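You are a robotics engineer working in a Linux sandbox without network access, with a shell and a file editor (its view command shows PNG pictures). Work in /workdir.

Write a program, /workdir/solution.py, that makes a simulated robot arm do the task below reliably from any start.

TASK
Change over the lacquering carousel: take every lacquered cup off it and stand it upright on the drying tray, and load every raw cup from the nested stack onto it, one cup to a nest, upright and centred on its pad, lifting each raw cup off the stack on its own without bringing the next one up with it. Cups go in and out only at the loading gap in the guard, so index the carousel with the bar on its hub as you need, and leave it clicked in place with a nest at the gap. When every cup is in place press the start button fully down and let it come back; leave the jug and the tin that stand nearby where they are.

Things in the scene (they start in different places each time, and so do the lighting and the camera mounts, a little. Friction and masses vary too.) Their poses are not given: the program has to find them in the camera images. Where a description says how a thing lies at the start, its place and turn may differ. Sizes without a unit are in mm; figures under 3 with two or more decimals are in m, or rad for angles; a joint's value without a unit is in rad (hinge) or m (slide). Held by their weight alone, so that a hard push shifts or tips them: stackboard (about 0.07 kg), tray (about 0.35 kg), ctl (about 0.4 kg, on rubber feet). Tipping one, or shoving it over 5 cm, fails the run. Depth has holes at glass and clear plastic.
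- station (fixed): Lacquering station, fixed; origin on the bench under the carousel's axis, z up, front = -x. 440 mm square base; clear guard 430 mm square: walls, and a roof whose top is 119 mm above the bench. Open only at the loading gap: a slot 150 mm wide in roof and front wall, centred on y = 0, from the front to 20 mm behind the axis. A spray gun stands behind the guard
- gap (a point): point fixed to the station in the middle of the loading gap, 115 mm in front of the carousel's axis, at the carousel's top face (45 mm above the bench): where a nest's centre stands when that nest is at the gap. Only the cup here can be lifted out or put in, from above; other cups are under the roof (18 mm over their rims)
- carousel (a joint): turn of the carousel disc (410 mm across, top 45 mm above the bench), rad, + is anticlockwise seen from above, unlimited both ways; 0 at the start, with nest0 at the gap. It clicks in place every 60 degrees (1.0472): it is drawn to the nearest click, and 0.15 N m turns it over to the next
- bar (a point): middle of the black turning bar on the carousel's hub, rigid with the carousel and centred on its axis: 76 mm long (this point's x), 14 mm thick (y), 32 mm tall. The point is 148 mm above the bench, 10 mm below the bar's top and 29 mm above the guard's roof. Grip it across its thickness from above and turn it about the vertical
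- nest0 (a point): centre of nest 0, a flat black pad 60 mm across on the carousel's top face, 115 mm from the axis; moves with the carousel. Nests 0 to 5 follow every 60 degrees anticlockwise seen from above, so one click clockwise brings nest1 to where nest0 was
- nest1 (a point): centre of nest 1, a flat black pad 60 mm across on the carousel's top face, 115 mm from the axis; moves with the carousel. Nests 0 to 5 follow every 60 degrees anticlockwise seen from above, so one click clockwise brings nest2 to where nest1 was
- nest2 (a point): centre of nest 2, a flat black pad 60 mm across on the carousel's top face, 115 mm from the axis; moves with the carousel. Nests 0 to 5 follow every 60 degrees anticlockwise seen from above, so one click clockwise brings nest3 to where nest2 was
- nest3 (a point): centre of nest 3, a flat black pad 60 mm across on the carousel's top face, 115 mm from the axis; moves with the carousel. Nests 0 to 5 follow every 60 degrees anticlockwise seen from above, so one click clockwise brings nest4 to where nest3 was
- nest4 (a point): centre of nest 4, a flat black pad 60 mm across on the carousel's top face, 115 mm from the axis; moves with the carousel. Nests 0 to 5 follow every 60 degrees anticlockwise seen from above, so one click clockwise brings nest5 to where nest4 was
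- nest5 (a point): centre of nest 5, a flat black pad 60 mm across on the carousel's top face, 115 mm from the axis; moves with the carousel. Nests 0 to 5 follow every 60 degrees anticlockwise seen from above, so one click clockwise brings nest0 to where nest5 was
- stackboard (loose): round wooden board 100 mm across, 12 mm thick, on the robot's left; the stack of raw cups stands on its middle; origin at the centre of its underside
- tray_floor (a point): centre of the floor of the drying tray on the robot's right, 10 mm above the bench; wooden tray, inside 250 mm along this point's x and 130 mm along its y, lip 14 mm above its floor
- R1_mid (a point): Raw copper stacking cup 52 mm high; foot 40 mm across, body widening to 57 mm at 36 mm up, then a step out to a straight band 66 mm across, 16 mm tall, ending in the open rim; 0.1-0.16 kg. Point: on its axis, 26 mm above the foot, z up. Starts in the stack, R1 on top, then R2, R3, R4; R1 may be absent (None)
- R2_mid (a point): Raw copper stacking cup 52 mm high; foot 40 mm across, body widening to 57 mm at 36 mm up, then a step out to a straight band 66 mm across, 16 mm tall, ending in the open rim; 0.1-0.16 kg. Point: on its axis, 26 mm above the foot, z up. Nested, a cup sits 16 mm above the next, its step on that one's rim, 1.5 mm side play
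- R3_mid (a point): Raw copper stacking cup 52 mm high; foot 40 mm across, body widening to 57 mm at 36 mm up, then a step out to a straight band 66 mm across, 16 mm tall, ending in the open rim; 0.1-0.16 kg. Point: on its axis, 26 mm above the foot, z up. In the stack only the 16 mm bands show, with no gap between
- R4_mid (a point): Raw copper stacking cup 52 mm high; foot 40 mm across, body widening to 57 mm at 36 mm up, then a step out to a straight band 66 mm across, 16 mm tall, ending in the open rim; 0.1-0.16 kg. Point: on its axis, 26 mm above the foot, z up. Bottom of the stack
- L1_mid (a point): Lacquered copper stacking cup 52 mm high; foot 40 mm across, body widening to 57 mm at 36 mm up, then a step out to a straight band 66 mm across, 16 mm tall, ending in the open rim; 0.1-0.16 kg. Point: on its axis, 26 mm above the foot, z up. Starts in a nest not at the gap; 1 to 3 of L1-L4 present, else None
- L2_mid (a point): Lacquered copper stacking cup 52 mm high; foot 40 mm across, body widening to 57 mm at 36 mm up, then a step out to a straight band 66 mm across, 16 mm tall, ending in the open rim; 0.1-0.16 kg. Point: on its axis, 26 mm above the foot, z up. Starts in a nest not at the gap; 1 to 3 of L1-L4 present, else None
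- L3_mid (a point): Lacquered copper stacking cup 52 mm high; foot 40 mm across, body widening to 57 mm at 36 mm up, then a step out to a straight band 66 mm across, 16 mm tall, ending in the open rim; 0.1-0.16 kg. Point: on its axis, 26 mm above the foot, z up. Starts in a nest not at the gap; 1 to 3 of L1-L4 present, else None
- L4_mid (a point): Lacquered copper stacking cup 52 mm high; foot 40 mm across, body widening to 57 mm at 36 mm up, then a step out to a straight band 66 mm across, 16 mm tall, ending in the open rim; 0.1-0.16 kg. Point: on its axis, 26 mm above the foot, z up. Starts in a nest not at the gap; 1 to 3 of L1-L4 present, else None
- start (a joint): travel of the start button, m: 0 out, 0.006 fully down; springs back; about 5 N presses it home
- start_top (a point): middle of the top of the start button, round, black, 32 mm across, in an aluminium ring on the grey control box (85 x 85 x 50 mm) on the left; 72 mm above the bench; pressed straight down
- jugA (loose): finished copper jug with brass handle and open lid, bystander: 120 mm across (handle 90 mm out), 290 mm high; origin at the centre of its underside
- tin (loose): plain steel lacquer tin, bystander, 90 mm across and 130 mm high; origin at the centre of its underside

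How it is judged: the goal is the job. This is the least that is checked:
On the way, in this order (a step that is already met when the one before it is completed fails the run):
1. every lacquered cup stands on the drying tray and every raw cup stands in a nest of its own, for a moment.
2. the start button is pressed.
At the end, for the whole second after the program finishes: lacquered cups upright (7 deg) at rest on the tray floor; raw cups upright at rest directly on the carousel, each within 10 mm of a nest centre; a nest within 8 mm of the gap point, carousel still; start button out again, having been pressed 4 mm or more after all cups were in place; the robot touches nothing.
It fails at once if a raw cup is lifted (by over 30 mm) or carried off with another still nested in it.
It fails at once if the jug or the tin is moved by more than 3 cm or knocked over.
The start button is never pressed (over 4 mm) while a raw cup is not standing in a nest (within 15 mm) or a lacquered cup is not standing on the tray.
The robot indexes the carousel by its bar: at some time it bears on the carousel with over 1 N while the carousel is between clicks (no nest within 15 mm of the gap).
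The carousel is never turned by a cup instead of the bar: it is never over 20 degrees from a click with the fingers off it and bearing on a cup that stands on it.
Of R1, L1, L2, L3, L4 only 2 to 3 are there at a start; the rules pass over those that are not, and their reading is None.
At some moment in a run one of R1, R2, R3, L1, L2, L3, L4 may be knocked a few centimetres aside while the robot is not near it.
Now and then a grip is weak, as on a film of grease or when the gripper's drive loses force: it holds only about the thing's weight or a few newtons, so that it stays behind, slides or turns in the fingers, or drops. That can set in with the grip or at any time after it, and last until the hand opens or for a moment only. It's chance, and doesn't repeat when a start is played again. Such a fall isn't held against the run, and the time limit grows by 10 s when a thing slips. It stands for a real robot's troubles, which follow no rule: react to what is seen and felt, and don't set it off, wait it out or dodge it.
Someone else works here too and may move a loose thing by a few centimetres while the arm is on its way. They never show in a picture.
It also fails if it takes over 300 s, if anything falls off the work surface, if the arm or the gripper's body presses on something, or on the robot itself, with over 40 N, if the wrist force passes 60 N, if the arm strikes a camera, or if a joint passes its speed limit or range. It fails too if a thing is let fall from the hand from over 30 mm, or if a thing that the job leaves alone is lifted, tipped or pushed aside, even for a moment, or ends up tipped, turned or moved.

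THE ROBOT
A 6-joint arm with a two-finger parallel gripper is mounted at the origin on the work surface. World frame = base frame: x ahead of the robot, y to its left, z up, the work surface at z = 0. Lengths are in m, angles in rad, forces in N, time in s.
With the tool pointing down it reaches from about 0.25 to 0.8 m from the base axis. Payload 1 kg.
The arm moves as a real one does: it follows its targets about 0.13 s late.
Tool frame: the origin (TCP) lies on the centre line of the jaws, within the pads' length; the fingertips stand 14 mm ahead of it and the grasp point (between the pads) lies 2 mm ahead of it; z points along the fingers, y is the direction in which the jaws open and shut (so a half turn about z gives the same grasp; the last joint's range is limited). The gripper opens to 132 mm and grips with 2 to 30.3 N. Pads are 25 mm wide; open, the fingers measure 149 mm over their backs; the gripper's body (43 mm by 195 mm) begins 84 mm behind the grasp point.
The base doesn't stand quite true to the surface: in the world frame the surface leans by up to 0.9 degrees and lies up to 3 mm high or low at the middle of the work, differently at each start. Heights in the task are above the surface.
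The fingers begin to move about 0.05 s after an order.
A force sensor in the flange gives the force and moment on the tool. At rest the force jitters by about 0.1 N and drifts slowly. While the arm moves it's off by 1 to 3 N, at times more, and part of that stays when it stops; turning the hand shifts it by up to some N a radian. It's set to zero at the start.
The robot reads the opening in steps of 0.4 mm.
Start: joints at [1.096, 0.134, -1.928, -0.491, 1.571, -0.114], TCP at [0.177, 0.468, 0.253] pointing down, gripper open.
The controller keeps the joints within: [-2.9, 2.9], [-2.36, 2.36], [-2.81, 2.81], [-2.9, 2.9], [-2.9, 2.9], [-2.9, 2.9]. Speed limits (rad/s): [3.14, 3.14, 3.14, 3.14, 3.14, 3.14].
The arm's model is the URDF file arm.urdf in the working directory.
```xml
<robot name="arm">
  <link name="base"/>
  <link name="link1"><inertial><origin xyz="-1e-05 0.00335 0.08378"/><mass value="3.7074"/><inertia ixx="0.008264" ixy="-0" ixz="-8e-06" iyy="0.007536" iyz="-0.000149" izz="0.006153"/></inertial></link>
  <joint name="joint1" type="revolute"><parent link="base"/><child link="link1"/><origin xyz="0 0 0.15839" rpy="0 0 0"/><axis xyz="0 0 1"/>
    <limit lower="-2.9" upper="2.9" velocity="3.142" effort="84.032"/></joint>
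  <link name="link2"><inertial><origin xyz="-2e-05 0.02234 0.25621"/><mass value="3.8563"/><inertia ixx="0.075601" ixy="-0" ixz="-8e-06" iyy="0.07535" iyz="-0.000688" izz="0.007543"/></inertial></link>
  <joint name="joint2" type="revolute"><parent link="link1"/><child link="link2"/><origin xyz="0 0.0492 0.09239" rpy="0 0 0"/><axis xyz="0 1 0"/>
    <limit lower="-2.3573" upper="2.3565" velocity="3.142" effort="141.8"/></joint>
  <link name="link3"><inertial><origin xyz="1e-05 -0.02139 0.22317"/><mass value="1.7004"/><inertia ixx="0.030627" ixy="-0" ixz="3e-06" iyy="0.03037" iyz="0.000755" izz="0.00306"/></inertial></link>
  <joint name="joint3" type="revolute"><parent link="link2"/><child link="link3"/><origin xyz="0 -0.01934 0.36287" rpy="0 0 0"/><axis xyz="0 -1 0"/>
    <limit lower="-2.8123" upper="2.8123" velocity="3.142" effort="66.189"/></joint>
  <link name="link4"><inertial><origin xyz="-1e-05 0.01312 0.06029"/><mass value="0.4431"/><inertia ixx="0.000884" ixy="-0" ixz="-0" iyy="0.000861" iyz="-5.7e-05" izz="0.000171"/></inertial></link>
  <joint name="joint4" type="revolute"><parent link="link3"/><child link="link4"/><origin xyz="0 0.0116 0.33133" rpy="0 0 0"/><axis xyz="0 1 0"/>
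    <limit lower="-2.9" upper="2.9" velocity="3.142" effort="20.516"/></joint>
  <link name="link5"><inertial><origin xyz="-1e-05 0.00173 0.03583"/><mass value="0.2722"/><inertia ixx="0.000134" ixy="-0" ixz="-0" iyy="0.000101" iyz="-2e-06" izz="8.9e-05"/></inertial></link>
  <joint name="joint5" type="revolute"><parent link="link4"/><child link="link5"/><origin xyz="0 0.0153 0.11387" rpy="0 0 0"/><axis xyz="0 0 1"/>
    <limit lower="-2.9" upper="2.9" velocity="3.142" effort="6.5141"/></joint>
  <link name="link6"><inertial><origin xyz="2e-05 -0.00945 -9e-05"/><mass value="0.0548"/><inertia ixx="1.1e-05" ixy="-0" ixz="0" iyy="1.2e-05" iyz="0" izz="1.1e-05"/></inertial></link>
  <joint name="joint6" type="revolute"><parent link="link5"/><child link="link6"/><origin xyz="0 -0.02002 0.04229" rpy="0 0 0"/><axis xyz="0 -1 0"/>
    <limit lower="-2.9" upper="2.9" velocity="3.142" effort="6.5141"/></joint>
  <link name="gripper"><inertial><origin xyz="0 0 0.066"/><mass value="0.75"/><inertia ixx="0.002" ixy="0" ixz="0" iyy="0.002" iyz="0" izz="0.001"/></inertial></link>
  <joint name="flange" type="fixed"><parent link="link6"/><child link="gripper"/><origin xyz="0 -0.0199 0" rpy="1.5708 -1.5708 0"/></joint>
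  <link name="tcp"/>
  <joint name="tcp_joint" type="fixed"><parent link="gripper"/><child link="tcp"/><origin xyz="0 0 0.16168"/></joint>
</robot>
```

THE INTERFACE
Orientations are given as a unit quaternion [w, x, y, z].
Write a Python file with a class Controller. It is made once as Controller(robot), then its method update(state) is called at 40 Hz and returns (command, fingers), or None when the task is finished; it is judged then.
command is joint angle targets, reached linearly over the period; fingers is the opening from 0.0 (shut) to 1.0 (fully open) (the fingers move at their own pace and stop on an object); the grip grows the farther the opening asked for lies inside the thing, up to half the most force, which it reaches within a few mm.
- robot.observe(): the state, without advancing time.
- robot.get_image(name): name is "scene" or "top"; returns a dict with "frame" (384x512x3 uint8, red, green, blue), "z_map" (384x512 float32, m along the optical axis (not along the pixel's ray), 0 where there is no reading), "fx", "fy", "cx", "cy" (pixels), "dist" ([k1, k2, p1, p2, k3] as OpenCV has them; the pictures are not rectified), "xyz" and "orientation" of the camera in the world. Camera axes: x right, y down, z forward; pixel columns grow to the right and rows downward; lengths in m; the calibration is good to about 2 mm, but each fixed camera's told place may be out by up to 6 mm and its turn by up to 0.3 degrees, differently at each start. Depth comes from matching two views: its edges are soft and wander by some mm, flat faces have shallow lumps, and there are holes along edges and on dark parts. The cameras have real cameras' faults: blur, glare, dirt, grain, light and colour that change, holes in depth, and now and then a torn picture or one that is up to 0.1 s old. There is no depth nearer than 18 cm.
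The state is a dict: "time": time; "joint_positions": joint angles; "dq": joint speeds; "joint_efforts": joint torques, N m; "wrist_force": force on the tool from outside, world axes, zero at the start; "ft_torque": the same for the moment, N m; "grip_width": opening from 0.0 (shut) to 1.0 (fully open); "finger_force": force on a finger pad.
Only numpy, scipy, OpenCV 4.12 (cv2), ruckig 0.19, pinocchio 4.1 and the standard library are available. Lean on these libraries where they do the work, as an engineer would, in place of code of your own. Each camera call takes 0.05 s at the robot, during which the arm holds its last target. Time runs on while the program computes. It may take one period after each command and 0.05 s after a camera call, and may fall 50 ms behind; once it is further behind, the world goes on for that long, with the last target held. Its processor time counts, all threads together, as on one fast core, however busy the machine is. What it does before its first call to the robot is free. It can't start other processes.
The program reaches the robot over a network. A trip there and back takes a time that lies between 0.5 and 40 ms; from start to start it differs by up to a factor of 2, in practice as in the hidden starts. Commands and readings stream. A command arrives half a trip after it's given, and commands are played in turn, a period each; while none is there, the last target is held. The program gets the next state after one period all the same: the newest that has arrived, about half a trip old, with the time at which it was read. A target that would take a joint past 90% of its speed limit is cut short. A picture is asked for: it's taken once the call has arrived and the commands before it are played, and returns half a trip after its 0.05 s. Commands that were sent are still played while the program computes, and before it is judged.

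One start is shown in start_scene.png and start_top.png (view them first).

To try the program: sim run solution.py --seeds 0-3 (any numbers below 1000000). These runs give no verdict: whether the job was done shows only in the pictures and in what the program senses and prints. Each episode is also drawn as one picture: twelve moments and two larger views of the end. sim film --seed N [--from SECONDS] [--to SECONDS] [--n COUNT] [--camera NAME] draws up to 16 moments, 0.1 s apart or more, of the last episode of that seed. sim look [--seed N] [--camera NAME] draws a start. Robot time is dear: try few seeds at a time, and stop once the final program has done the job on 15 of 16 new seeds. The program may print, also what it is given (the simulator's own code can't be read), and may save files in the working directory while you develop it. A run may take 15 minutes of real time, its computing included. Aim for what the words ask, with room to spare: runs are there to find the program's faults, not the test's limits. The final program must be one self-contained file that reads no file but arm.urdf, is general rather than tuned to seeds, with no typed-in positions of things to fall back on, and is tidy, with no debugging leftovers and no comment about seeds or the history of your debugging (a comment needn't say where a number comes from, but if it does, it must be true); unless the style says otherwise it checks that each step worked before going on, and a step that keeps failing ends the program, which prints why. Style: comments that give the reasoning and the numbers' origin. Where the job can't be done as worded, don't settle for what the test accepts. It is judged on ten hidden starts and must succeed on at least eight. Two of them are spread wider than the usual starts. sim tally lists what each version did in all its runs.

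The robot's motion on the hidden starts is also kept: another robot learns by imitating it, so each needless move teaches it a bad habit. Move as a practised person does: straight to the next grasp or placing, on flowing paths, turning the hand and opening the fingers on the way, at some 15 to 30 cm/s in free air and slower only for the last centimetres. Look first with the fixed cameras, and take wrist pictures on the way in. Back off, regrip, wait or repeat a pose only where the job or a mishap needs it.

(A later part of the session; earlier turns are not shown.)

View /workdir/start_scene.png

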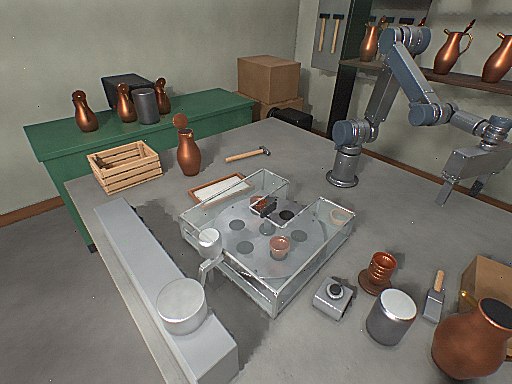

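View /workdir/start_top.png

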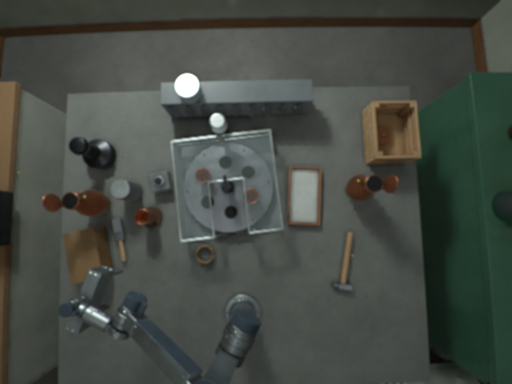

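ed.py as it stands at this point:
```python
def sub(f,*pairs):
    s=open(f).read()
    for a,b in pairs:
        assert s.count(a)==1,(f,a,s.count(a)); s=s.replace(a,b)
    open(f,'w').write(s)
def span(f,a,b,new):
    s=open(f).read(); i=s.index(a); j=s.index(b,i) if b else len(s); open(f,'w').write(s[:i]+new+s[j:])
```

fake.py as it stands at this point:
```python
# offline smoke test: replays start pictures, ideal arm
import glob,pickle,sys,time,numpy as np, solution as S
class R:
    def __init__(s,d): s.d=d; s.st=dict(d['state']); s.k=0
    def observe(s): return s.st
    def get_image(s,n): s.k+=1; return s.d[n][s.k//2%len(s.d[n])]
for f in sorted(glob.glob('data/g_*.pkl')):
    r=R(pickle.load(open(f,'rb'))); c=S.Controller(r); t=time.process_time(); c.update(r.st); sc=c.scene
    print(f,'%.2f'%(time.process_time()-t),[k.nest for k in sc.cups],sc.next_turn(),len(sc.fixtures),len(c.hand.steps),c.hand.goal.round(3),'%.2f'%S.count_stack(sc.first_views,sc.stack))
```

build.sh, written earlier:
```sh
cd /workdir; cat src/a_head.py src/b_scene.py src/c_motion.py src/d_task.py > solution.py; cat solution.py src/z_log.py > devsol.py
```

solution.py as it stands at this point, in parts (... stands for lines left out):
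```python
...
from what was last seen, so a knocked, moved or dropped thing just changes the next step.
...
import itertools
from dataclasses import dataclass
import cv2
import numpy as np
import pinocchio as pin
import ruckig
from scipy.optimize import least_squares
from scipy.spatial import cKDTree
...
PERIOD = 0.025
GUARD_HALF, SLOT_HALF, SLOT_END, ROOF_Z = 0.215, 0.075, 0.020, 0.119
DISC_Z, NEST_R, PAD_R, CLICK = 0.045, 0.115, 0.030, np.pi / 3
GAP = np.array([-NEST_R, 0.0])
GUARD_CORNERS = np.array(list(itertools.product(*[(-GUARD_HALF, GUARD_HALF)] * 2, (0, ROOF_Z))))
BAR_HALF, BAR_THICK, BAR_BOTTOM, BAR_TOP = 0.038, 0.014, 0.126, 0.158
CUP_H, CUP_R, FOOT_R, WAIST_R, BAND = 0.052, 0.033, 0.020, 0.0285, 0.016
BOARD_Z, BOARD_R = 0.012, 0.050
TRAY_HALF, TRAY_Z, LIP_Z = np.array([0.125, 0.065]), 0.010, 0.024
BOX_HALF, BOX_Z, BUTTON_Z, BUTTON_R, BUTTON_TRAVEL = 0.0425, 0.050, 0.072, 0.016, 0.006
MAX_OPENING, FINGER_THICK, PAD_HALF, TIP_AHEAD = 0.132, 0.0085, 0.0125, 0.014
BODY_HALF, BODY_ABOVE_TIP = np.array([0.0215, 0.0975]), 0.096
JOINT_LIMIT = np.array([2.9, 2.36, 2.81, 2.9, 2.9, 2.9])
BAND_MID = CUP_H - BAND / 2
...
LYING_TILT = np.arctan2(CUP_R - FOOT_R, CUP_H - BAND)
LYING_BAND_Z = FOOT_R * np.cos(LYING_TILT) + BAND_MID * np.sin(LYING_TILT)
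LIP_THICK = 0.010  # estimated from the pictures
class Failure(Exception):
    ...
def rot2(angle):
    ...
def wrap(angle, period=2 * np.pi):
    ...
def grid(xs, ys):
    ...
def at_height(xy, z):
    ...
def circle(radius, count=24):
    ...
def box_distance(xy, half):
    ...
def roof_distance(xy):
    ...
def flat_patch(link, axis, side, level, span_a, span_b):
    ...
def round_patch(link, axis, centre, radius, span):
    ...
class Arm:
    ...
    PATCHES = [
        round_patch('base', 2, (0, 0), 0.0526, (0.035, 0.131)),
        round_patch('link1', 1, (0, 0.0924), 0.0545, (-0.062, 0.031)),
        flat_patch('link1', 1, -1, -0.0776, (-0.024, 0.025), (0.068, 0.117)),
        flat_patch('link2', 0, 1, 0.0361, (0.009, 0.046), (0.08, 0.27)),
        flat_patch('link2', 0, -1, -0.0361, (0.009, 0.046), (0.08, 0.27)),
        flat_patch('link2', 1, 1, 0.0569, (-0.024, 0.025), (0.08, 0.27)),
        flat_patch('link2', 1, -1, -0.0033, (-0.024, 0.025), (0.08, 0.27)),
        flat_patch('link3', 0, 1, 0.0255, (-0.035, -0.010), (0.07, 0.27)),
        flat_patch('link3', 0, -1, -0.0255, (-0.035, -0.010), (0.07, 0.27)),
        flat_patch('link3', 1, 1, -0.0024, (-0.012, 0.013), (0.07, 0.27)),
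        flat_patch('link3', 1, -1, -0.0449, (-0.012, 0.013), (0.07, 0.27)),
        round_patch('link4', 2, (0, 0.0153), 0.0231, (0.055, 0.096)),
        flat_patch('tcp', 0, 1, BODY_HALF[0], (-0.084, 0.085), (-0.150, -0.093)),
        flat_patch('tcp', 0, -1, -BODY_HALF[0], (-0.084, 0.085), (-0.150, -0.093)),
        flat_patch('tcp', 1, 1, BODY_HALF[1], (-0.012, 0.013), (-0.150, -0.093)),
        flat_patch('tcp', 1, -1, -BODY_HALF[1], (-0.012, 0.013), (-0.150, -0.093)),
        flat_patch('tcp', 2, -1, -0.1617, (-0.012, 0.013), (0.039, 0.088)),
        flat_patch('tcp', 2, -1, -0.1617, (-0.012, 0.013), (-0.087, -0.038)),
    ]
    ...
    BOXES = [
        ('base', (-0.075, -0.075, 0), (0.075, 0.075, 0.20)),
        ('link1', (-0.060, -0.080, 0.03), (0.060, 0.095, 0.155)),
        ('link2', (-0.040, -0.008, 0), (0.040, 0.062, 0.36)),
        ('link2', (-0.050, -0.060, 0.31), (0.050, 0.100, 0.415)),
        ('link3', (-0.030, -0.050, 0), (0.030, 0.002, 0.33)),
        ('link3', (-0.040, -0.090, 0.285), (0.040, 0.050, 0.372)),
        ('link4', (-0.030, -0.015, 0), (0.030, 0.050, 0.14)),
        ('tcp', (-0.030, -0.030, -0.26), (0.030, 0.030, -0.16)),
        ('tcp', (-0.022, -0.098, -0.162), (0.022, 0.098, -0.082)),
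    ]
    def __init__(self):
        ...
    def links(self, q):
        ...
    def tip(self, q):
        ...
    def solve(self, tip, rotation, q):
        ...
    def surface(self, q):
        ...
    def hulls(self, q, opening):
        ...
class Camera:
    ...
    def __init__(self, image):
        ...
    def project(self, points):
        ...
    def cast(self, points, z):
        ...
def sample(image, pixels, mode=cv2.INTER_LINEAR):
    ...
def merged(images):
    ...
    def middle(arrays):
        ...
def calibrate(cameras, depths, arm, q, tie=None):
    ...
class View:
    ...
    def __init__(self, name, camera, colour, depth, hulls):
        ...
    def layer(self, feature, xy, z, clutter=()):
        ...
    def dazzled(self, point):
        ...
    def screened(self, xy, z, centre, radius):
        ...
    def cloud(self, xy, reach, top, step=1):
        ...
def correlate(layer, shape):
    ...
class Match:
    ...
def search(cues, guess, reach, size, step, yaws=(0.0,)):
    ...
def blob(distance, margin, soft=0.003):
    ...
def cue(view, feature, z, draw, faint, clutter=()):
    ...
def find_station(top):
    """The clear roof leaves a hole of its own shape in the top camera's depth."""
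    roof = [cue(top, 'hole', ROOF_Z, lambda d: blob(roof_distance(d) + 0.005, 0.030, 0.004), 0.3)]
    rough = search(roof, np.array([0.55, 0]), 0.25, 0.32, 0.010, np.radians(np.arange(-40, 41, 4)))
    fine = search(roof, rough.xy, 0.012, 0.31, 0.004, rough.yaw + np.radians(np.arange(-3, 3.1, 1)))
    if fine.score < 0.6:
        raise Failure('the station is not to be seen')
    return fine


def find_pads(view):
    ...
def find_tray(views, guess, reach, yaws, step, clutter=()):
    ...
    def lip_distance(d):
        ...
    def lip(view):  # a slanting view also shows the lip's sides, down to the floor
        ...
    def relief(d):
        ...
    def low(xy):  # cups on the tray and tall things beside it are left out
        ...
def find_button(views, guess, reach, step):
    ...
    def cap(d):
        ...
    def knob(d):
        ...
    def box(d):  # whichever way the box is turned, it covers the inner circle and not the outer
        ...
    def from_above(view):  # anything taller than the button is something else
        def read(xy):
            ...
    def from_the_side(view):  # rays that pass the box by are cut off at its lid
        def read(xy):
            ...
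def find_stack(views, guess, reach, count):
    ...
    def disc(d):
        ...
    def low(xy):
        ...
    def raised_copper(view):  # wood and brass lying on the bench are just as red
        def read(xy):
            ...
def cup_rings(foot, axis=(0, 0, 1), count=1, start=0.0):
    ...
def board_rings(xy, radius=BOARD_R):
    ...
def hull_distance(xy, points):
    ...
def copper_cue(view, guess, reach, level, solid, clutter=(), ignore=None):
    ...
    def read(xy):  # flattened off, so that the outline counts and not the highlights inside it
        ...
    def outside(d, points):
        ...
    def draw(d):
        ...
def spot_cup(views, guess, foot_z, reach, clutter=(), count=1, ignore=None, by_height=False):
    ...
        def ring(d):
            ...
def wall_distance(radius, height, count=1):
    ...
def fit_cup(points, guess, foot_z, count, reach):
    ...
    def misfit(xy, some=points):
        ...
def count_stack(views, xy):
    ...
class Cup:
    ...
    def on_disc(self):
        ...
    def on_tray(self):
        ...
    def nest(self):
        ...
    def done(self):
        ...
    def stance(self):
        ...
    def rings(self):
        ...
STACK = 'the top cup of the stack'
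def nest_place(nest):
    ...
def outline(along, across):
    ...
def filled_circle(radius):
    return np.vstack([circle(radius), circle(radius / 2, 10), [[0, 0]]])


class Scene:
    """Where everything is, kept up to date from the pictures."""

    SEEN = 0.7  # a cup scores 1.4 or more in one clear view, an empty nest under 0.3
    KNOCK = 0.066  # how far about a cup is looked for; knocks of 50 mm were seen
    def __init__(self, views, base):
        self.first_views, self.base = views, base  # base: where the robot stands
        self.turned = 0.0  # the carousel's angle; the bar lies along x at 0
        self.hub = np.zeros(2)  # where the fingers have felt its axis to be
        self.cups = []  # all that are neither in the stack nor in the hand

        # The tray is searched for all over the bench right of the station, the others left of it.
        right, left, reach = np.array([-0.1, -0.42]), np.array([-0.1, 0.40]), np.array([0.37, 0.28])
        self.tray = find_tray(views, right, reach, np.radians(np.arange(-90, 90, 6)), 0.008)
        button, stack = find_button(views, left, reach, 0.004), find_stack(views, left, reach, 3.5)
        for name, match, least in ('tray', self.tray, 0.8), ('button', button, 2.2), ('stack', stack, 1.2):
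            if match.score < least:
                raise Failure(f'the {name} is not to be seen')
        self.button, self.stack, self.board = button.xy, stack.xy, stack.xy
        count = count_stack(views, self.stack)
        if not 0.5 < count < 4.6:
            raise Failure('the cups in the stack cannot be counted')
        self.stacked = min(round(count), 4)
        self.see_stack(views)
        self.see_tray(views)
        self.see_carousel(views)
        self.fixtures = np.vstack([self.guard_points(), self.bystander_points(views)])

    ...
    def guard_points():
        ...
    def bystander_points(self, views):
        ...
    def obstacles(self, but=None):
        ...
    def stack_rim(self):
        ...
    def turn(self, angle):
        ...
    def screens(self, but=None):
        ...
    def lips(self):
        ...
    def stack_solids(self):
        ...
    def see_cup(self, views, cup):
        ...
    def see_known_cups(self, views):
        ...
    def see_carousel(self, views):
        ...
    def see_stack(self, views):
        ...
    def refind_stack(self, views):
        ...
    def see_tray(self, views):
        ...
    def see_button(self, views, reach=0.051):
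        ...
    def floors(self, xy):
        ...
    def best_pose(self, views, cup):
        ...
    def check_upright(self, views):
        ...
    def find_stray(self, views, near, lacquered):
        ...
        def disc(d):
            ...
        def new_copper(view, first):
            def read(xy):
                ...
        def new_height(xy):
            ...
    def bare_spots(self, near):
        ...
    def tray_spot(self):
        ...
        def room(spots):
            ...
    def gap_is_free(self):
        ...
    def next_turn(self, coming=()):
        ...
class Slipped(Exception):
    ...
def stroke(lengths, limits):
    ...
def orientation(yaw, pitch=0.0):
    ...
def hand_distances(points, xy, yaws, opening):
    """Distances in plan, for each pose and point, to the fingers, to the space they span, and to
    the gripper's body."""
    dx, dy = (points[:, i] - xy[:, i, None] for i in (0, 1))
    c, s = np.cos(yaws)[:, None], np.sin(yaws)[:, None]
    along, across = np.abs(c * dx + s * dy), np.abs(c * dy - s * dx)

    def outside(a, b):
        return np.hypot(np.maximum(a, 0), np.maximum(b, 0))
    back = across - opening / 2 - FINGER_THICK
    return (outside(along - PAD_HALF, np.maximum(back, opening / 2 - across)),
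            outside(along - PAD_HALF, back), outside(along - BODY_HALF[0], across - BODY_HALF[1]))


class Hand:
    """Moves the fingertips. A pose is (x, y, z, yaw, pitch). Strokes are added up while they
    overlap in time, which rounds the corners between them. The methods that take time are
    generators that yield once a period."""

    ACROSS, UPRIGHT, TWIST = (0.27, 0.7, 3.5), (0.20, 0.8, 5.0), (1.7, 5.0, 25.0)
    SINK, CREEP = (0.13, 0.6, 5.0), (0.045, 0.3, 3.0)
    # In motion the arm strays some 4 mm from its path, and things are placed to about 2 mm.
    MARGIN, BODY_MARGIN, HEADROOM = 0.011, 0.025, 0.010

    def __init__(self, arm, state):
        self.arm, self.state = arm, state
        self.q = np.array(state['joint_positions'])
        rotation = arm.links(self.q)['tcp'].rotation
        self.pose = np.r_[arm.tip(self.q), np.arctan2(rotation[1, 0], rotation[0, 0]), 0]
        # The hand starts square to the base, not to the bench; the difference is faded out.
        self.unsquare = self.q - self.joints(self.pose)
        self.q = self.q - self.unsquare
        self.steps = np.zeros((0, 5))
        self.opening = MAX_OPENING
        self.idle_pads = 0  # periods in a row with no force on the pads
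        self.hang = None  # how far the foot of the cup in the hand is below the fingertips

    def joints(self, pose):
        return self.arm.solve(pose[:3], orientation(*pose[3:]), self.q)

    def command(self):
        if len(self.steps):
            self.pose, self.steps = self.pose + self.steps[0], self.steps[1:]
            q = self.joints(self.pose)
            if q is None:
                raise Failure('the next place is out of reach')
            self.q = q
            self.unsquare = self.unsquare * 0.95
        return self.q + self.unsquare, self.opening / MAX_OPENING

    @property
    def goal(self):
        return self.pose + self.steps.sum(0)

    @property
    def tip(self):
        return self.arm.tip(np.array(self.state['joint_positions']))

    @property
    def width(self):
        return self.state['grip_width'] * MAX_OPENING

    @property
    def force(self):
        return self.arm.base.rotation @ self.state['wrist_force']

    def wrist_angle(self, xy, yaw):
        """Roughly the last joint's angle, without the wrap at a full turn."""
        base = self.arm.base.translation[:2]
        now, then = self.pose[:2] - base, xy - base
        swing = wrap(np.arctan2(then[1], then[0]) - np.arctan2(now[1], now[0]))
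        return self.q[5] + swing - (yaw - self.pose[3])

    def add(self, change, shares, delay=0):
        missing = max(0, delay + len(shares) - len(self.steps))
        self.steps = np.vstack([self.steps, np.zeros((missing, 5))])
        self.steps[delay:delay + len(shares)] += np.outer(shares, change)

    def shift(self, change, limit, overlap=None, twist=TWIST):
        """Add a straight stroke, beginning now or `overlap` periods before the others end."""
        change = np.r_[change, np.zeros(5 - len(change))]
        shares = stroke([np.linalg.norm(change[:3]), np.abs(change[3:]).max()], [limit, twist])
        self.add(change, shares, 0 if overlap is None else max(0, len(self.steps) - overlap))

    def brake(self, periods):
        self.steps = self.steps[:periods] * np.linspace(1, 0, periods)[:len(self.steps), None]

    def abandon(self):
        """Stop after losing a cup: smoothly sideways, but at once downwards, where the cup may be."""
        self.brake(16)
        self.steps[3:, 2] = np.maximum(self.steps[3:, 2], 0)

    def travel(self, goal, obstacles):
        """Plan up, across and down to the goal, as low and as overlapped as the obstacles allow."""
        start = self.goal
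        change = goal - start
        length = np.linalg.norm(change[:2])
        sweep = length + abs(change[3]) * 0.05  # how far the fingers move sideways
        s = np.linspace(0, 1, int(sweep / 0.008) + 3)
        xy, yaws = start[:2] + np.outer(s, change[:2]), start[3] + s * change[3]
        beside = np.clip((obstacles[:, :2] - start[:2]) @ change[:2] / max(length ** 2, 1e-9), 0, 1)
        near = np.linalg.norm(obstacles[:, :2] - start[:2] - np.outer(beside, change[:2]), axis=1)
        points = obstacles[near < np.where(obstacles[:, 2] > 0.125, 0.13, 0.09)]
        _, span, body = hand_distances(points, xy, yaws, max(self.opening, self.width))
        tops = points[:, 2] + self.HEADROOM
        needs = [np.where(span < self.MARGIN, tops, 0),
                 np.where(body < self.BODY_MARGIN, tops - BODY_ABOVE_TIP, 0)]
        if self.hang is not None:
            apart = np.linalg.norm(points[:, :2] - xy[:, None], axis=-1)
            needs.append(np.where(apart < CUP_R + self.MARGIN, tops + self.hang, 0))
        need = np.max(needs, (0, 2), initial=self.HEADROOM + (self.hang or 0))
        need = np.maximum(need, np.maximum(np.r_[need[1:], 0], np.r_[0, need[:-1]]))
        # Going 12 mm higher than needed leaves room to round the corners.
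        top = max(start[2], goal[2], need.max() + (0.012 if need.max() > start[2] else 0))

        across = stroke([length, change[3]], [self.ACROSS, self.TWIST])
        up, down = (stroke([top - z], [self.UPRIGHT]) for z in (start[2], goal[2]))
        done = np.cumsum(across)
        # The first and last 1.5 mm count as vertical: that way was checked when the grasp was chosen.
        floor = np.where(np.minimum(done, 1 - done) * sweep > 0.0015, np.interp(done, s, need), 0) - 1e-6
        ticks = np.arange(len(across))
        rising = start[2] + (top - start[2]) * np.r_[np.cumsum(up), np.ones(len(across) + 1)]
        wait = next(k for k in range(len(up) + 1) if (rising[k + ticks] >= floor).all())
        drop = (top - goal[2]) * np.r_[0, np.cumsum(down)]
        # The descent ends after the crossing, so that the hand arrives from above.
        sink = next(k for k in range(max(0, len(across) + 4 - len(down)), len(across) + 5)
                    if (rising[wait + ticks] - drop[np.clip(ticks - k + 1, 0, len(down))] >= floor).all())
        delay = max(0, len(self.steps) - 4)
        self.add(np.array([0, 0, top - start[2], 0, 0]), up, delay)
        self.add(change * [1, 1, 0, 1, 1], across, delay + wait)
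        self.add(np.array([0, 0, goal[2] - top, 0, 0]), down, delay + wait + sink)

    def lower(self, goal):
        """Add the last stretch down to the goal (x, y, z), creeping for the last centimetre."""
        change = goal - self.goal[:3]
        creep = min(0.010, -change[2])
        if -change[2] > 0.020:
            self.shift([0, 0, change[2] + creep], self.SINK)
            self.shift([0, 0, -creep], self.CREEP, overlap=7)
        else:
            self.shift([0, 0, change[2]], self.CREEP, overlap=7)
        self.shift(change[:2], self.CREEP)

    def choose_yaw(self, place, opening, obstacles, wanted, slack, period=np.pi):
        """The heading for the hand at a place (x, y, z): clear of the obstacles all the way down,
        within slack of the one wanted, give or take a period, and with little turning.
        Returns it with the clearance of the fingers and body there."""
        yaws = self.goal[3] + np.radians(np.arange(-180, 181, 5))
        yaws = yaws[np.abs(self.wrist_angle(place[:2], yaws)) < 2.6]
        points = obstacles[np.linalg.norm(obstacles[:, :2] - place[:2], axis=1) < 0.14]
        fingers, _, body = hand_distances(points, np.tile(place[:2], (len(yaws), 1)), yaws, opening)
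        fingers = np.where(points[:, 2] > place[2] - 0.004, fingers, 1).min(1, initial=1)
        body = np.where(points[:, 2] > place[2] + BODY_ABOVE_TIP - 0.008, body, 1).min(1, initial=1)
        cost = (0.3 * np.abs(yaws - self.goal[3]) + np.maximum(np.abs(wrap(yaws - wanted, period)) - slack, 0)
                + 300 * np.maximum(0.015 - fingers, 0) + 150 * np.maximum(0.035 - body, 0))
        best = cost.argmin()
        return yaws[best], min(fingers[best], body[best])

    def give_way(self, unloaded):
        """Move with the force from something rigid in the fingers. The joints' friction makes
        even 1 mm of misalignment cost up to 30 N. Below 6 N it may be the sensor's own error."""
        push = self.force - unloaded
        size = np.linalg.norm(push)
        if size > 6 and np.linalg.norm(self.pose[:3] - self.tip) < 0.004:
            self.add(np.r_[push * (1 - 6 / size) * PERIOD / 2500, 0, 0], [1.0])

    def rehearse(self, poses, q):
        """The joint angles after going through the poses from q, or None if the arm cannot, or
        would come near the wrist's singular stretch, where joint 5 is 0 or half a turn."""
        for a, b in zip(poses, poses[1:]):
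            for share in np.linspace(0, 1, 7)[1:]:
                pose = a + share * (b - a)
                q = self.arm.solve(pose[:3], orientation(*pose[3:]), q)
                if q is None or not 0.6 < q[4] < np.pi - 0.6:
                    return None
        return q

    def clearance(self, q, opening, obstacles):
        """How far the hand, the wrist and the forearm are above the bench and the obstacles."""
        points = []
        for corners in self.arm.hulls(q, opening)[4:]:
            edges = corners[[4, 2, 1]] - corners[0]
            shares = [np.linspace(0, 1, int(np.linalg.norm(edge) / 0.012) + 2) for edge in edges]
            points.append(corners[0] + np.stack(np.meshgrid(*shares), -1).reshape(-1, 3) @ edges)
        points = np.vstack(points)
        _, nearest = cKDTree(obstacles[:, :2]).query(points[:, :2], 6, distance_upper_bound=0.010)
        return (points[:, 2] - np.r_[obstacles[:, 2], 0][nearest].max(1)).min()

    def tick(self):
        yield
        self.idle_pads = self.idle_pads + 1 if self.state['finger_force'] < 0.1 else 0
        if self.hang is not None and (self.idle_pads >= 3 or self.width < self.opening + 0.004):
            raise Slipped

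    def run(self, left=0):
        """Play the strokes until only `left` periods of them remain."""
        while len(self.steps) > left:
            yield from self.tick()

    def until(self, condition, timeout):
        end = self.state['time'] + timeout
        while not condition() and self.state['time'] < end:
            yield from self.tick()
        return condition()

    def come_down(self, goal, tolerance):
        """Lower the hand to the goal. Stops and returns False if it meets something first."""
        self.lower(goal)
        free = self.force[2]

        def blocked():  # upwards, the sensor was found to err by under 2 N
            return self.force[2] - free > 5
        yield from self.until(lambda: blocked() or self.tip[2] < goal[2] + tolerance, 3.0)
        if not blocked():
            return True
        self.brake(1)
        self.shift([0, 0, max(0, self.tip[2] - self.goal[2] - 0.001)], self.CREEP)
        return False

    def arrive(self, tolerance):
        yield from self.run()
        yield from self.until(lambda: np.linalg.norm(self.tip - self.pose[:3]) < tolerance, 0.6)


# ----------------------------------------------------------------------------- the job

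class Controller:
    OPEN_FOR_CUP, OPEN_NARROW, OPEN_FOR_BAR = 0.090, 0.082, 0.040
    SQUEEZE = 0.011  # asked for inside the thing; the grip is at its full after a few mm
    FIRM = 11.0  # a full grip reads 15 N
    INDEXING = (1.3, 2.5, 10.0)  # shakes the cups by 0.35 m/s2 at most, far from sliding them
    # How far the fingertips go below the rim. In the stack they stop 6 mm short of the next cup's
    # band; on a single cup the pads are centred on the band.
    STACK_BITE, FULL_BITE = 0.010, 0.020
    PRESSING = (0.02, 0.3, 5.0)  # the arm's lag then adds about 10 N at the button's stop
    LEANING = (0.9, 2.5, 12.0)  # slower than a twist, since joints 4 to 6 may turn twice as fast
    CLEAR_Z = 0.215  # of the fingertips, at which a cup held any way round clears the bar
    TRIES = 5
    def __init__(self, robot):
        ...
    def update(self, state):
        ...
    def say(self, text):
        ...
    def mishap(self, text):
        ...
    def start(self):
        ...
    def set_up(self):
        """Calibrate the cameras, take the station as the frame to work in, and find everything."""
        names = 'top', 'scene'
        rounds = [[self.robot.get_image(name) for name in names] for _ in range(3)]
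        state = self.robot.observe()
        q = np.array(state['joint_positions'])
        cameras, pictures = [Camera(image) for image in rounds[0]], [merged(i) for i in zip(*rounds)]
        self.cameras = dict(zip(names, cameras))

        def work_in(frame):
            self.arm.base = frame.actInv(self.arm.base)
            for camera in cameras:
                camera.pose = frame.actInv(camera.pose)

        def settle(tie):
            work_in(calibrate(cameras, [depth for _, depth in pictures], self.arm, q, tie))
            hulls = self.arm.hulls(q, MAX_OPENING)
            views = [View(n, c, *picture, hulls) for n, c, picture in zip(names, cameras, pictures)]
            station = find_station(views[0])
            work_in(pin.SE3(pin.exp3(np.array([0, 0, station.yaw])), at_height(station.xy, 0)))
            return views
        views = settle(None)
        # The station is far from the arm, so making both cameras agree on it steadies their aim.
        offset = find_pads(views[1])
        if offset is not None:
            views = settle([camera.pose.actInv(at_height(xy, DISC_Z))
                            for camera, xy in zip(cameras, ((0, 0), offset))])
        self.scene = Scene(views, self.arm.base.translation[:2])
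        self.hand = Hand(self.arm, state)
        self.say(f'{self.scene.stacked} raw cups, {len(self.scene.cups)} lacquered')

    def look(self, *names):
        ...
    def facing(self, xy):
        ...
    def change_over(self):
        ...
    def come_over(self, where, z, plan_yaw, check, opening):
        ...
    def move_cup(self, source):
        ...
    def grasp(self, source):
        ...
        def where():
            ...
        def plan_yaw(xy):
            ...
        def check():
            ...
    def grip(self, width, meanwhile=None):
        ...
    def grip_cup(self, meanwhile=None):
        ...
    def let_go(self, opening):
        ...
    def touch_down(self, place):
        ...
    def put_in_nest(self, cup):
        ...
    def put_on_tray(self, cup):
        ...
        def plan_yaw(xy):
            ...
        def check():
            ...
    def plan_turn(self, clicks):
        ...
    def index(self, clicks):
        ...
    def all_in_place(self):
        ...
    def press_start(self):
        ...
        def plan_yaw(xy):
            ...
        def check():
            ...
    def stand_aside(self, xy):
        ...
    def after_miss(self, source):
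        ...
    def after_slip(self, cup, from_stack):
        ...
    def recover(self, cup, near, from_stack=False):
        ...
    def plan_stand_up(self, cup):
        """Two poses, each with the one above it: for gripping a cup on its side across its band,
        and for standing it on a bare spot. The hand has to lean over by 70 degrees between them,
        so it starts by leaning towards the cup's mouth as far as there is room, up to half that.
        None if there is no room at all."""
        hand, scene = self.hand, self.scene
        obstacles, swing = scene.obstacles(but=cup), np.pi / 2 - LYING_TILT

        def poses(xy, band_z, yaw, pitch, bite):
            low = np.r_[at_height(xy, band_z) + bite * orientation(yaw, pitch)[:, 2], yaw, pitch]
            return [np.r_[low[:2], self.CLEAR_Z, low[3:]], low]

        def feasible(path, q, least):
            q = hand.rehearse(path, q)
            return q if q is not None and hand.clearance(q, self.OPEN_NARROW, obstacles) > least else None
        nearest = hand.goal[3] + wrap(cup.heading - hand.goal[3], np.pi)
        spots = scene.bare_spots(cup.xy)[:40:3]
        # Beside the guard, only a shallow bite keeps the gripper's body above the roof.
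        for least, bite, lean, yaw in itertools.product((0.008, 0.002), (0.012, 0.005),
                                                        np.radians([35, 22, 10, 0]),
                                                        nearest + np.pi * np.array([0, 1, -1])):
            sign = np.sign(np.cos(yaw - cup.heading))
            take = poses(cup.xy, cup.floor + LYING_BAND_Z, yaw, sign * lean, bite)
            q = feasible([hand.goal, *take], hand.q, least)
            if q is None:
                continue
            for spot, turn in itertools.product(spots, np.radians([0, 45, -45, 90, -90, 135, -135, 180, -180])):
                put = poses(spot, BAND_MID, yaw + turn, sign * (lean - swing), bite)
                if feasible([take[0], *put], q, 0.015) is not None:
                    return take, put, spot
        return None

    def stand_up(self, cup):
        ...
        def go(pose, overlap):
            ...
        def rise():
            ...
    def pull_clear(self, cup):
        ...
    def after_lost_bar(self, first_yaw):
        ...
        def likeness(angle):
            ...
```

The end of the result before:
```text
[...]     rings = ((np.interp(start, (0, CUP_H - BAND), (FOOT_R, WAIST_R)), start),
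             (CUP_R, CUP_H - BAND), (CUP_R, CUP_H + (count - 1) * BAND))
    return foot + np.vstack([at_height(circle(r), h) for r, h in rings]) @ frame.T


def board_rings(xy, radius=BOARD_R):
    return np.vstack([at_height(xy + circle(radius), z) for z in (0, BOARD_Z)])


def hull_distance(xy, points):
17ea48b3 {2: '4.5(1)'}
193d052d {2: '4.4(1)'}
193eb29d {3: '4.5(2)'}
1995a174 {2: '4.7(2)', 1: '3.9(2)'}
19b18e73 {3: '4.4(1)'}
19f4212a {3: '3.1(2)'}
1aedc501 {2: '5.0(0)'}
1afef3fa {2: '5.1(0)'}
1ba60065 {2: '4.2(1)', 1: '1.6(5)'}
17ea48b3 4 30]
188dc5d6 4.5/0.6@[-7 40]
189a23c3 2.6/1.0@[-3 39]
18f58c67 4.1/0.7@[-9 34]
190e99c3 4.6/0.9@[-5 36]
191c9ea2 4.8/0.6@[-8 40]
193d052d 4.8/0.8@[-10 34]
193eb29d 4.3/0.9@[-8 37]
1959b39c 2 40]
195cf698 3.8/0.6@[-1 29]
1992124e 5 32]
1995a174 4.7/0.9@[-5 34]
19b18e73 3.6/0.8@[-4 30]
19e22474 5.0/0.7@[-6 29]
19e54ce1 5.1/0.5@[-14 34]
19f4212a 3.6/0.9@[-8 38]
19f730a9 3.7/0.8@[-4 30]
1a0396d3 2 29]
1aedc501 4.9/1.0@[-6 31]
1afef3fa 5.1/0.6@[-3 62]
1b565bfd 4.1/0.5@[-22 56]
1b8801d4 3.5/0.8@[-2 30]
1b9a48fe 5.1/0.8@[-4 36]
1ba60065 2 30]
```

```bash
cd /workdir && export OMP_NUM_THREADS=1; awk 'length>104{print FILENAME":"FNR": "length": "$0}' src/[a-d]_*.py; python3 - <<'E'
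import pickle,glob,numpy as np
for f in sorted(glob.glob('data/r_*.pkl')):
    d=pickle.load(open(f,'rb')); t=[t for t,x in d['texts'] if x=='start button pressed']
    if t:
        L=[l for l in d['log'] if t[0]-1.6<l['time']<t[0]]; print(f,'%.1f N, lowest %.1f, end %.1f'%(max(l['F'][2] for l in L)-L[0]['F'][2],min(l['tip'][2] for l in L)*1e3,L[-1]['tip'][2]*1e3))
E
```

```text
src/a_head.py:606: 105:         if len(points) > 80 and (sample(view.arm_depth, pixels, cv2.INTER_NEAREST) > depth).mean() > 0.6:
src/b_scene.py:82: 107:         for name, match, least in ('tray', self.tray, 0.8), ('button', button, 2.2), ('stack', stack, 1.2):
src/b_scene.py:237: 109:             new = find_tray(views, new.xy, 0.02, new.yaw + np.radians(np.arange(-24, 25, 4)), 0.005, clutter)
src/b_scene.py:312: 115:             rise = top.layer('height', xy, level, clutter + tried) - self.first_views[0].layer('height', xy, level)
src/b_scene.py:333: 109:         spots = places[::8, ::8][cv2.erode(bare.astype(np.uint8), np.ones((23, 23), np.uint8))[::8, ::8] > 0]
src/c_motion.py:12: 108:     scaled = np.min([np.array(limit) / max(abs(length), 1e-4) for length, limit in zip(lengths, limits)], 0)
src/c_motion.py:145: 105:         floor = np.where(np.minimum(done, 1 - done) * sweep > 0.0015, np.interp(done, s, need), 0) - 1e-6
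src/c_motion.py:152: 106:                     if (rising[wait + ticks] - drop[np.clip(ticks - k + 1, 0, len(down))] >= floor).all())
src/c_motion.py:179: 110:         cost = (0.3 * np.abs(yaws - self.goal[3]) + np.maximum(np.abs(wrap(yaws - wanted, period)) - slack, 0)
src/d_task.py:97: 105:             hulls = self.arm.hulls(np.array(state['joint_positions']), state['grip_width'] * MAX_OPENING)
src/d_task.py:99: 114:                 hulls.append(cup_rings(self.arm.tip(np.array(state['joint_positions'])) - [0, 0, self.hand.hang]))
src/d_task.py:200: 112:                 return scene.see_stack(views) and not abs(count_stack(views, scene.stack) - scene.stacked) > 0.5
src/d_task.py:282: 105:             yaw, _ = hand.choose_yaw(place, self.OPEN_FOR_CUP, scene.obstacles(), wanted, 0.5, 6 * np.pi)
src/d_task.py:316: 110:         return min(ways, key=lambda way: abs(way[0] - now) + 0.1 * abs(hand.wrist_angle(scene.hub, sum(way))))
src/d_task.py:447: 107:             if found and last and found.floor == last.floor and np.linalg.norm(found.xy - last.xy) < 0.004:
src/d_task.py:471: 106:             return q if q is not None and hand.clearance(q, self.OPEN_NARROW, obstacles) > least else None
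src/d_task.py:483: 112:             for spot, turn in itertools.product(spots, np.radians([0, 45, -45, 90, -90, 135, -135, 180, -180])):
data/r_188dc5d6.pkl 19.0 N, lowest 66.5, end 96.3
data/r_193d052d.pkl 25.7 N, lowest 66.4, end 96.8
data/r_1959b39c.pkl 21.4 N, lowest 65.4, end 95.6
data/r_1995a174.pkl 19.2 N, lowest 65.7, end 96.2
data/r_19e22474.pkl 22.3 N, lowest 65.6, end 96.6
data/r_19e54ce1.pkl 21.9 N, lowest 65.7, end 96.2
data/r_19f4212a.pkl 27.1 N, lowest 66.3, end 97.1
data/r_1afef3fa.pkl 19.9 N, lowest 66.1, end 96.6
data/r_1b8801d4.pkl 20.2 N, lowest 64.4, end 94.7
```

```bash
cd /workdir && python3 - <<'E'
from ed import *
sub('src/a_head.py',
("""        if len(points) > 80 and (sample(view.arm_depth, pixels, cv2.INTER_NEAREST) > depth).mean() > 0.6:
""","""        clear_of_arm = sample(view.arm_depth, pixels, cv2.INTER_NEAREST) > depth
        if len(points) > 80 and clear_of_arm.mean() > 0.6:
"""),
("""    rough = search(roof, np.array""","""    # It is searched for all over the arm's reach ahead, turned by up to 40 degrees either way.
    rough = search(roof, np.array"""))
sub('src/b_scene.py',
("""        button, stack = find_button(views, left, reach, 0.004), find_stack(views, left, reach, 3.5)
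        for name, match, least in ('tray', self.tray, 0.8), ('button', button, 2.2), ('stack', stack, 1.2):
""","""        button = find_button(views, left, reach, 0.004)
        stack = find_stack(views, left, reach, 3.5)  # it starts with 3 or 4 cups
        # The least scores lie between those of the things themselves and of the best look-alikes.
        for name, match, least in (('tray', self.tray, 0.8), ('button', button, 2.2),
                                   ('stack', stack, 1.2)):
"""),
("""            new = find_tray(views, new.xy, 0.02, new.yaw + np.radians(np.arange(-24, 25, 4)), 0.005, clutter)
""","""            yaws = new.yaw + np.radians(np.arange(-24, 25, 4))
            new = find_tray(views, new.xy, 0.02, yaws, 0.005, clutter)
"""),
("""            rise = top.layer('height', xy, level, clutter + tried) - self.first_views[0].layer('height', xy, level)
            return np.clip(rise, 0, 0.04)
""","""            before = self.first_views[0].layer('height', xy, level)
            return np.clip(top.layer('height', xy, level, clutter + tried) - before, 0, 0.04)
"""),
("""        spots = places[::8, ::8][cv2.erode(bare.astype(np.uint8), np.ones((23, 23), np.uint8))[::8, ::8] > 0]
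""","""        bare = cv2.erode(bare.astype(np.uint8), np.ones((23, 23), np.uint8)) > 0
        spots = places[::8, ::8][bare[::8, ::8]]
"""),
("how far about a cup is looked for; knocks of 50 mm were seen","how far about a cup is looked for; a knock moves it by up to some 50 mm"))
sub('src/c_motion.py',
("""    scaled = np.min([np.array(limit) / max(abs(length), 1e-4) for length, limit in zip(lengths, limits)], 0)
""","""    scaled = (np.array(limits) / np.maximum(np.abs(lengths), 1e-4)[:, None]).min(0)
"""),
("""        floor = np.where(np.minimum(done, 1 - done) * sweep > 0.0015, np.interp(done, s, need), 0) - 1e-6
""","""        under_way = np.minimum(done, 1 - done) * sweep > 0.0015
        floor = np.where(under_way, np.interp(done, s, need), 0) - 1e-6
"""),
("""                    if (rising[wait + ticks] - drop[np.clip(ticks - k + 1, 0, len(down))] >= floor).all())
""","""                    if (rising[wait + ticks] - drop.take(ticks - k + 1, mode='clip') >= floor).all())
"""),
("""        cost = (0.3 * np.abs(yaws - self.goal[3]) + np.maximum(np.abs(wrap(yaws - wanted, period)) - slack, 0)
""","""        cost = (0.3 * np.abs(yaws - self.goal[3])
                + np.maximum(np.abs(wrap(yaws - wanted, period)) - slack, 0)
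"""))
sub('src/d_task.py',
("""            hulls = self.arm.hulls(np.array(state['joint_positions']), state['grip_width'] * MAX_OPENING)
""","""            q = np.array(state['joint_positions'])
            hulls = self.arm.hulls(q, state['grip_width'] * MAX_OPENING)
"""),
("self.arm.tip(np.array(state['joint_positions'])) - [0, 0, self.hand.hang]","self.arm.tip(q) - [0, 0, self.hand.hang]"),
("""                return scene.see_stack(views) and not abs(count_stack(views, scene.stack) - scene.stacked) > 0.5
""","""                return (scene.see_stack(views)
                        and not abs(count_stack(views, scene.stack) - scene.stacked) > 0.5)
"""),
("""            yaw, _ = hand.choose_yaw(place, self.OPEN_FOR_CUP, scene.obstacles(), wanted, 0.5, 6 * np.pi)
            hand.travel(np.r_[place + [0, 0, 0.012], yaw, 0], scene.obstacles())
""","""            obstacles = scene.obstacles()
            yaw, _ = hand.choose_yaw(place, self.OPEN_FOR_CUP, obstacles, wanted, 0.5, 6 * np.pi)
            hand.travel(np.r_[place + [0, 0, 0.012], yaw, 0], obstacles)
"""),
("""        return min(ways, key=lambda way: abs(way[0] - now) + 0.1 * abs(hand.wrist_angle(scene.hub, sum(way))))
""","""        return min(ways, key=lambda way: abs(way[0] - now)
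                   + 0.1 * abs(hand.wrist_angle(scene.hub, sum(way))))
"""),
("""            if found and last and found.floor == last.floor and np.linalg.norm(found.xy - last.xy) < 0.004:
""","""            if (found and last and found.floor == last.floor
                    and np.linalg.norm(found.xy - last.xy) < 0.004):
"""),
("""            return q if q is not None and hand.clearance(q, self.OPEN_NARROW, obstacles) > least else None
""","""            clear = q is not None and hand.clearance(q, self.OPEN_NARROW, obstacles) > least
            return q if clear else None
"""),
("""        spots = scene.bare_spots(cup.xy)[:40:3]
""","""        spots = scene.bare_spots(cup.xy)[:40:3]
        turns = np.radians([0, 45, -45, 90, -90, 135, -135, 180, -180])
"""),
("itertools.product(spots, np.radians([0, 45, -45, 90, -90, 135, -135, 180, -180]))","itertools.product(spots, turns)"),
("the arm's lag then adds about 10 N at the button's stop","with the arm's lag the force then peaks at 20 to 27 N"))
E
sh build.sh; python3 -m pyflakes solution.py 2>&1 | head; python3 fake.py | tail -2; sim run solution.py --seeds 100-103
```

```text
solution.py:1678:9: local variable 'hand' is assigned to but never used
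   0.0 s  3 raw cups, 2 lacquered
data/g_1ba60065.pkl 1.18 [2, 4] -1 3380 67 [-0.092  0.325  0.108  0.714  0.   ] 2.97
seed 100: ran (46.68 s, 1.42 s of it while the program computed)
  peaks (forces smoothed over 0.04 s; joint_speed as a share of its limit): {'wrist_N': 22.59, 'joint_speed': 0.52}; upsets: ['L4 knocked at 17.2 s']
  printed:
       0.3 s  3 raw cups, 2 lacquered
       6.4 s  raw cup set in a nest
      10.1 s  carousel turned by 1 clicks
      15.9 s  lacquered cup set on the tray
      23.4 s  raw cup set in a nest
      27.1 s  carousel turned by 1 clicks
      33.1 s  lacquered cup set on the tray
      40.6 s  raw cup set in a nest
      45.2 s  start button pressed
      45.2 s  finished
seed 101: ran (57.77 s, 1.27 s of it while the program computed)
  peaks (forces smoothed over 0.04 s; joint_speed as a share of its limit): {'wrist_N': 27.26, 'joint_speed': 0.54}; upsets: ['R2 knocked at 32.5 s']
  printed:
       0.3 s  3 raw cups, 2 lacquered
       6.9 s  raw cup set in a nest
      10.5 s  carousel turned by -1 clicks
      16.3 s  lacquered cup set on the tray
      23.9 s  raw cup set in a nest
      29.3 s  carousel turned by 3 clicks
      35.0 s  lacquered cup set on the tray
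      42.5 s  raw cup set in a nest
      47.1 s  carousel turned by -2 clicks
      51.1 s  raw cup set in a nest
      56.2 s  start button pressed
      56.2 s  finished
seed 102: ran (64.04 s, 1.18 s of it while the program computed)
  peaks (forces smoothed over 0.04 s; joint_speed as a share of its limit): {'wrist_N': 27.82, 'joint_speed': 0.69}; upsets: ['R3 knocked at 11.6 s', 'tray was moved 26 mm at 24.9 s']
  printed:
       0.3 s  4 raw cups, 2 lacquered
       7.0 s  raw cup set in a nest
      10.6 s  carousel turned by -1 clicks
      17.3 s  raw cup set in a nest
      21.0 s  carousel turned by -1 clicks
      25.6 s  the thing under the hand has moved
      27.8 s  lacquered cup set on the tray
      35.8 s  raw cup set in a nest
      40.3 s  carousel turned by -2 clicks
      46.2 s  lacquered cup set on the tray
      51.5 s  a cup slipped out of the fingers
      52.9 s  the thing under the hand has moved
      57.6 s  raw cup set in a nest
      62.5 s  start button pressed
      62.5 s  finished
seed 103: ran (53.53 s, 1.23 s of it while the program computed)
  peaks (forces smoothed over 0.04 s; joint_speed as a share of its limit): {'wrist_N': 23.12, 'joint_speed': 0.49}; upsets: ['R3 knocked at 25.0 s', 'tray was moved 18 mm at 25.6 s']
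  printed:
       0.4 s  4 raw cups, 1 lacquered
       7.5 s  raw cup set in a nest
      11.2 s  carousel turned by 1 clicks
      18.4 s  raw cup set in a nest
      22.1 s  carousel turned by 1 clicks
      26.4 s  the thing under the hand has moved
      28.4 s  lacquered cup set on the tray
      36.9 s  raw cup set in a nest
      40.6 s  carousel turned by 1 clicks
      47.6 s  raw cup set in a nest
      52.0 s  start button pressed
      52.0 s  finished
seed 100 drawn, picture: /workdir/pics/film_54_100.png
seed 101 drawn, picture: /workdir/pics/film_54_101.png
seed 102 drawn, picture: /workdir/pics/film_54_102.png
seed 103 drawn, picture: /workdir/pics/film_54_103.png
4 run
```

View /workdir/pics/film_54_102.png

```bash
cd /workdir && sim film --seed 102 --from 50.2 --to 55 --n 16; sed -n 1676,1680p solution.py
```

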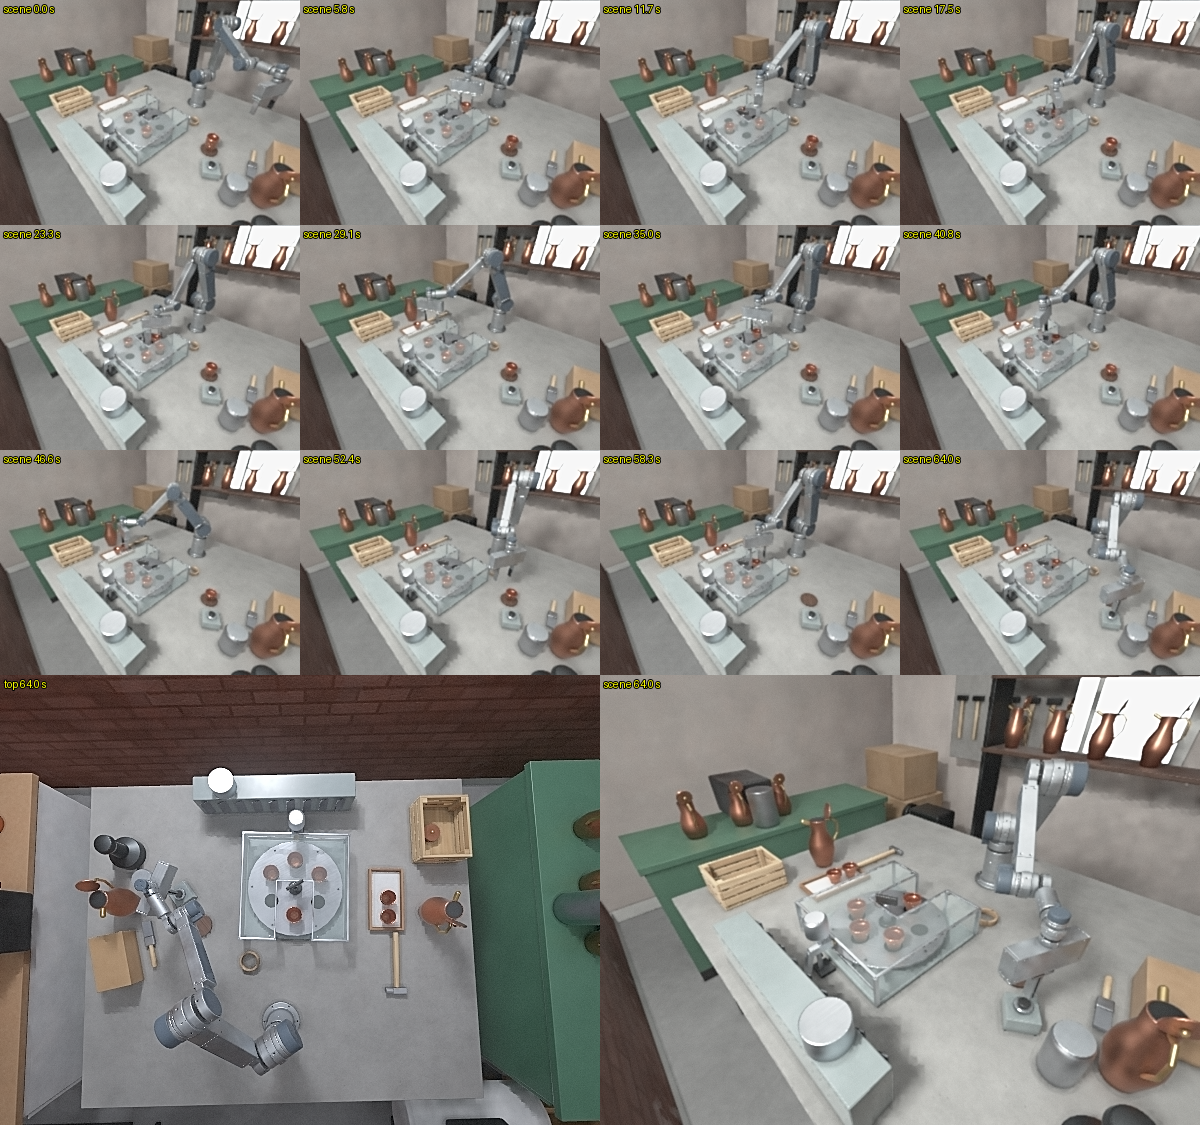

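```text
picture: /workdir/pics/part_2_102.png
    def recover(self, cup, near, from_stack=False):
        """Find a lost cup with both cameras, once it has stopped rolling."""
        hand, scene = self.hand, self.scene
        yield from self.stand_aside(near)
        last = None
```

View /workdir/pics/part_2_102.png

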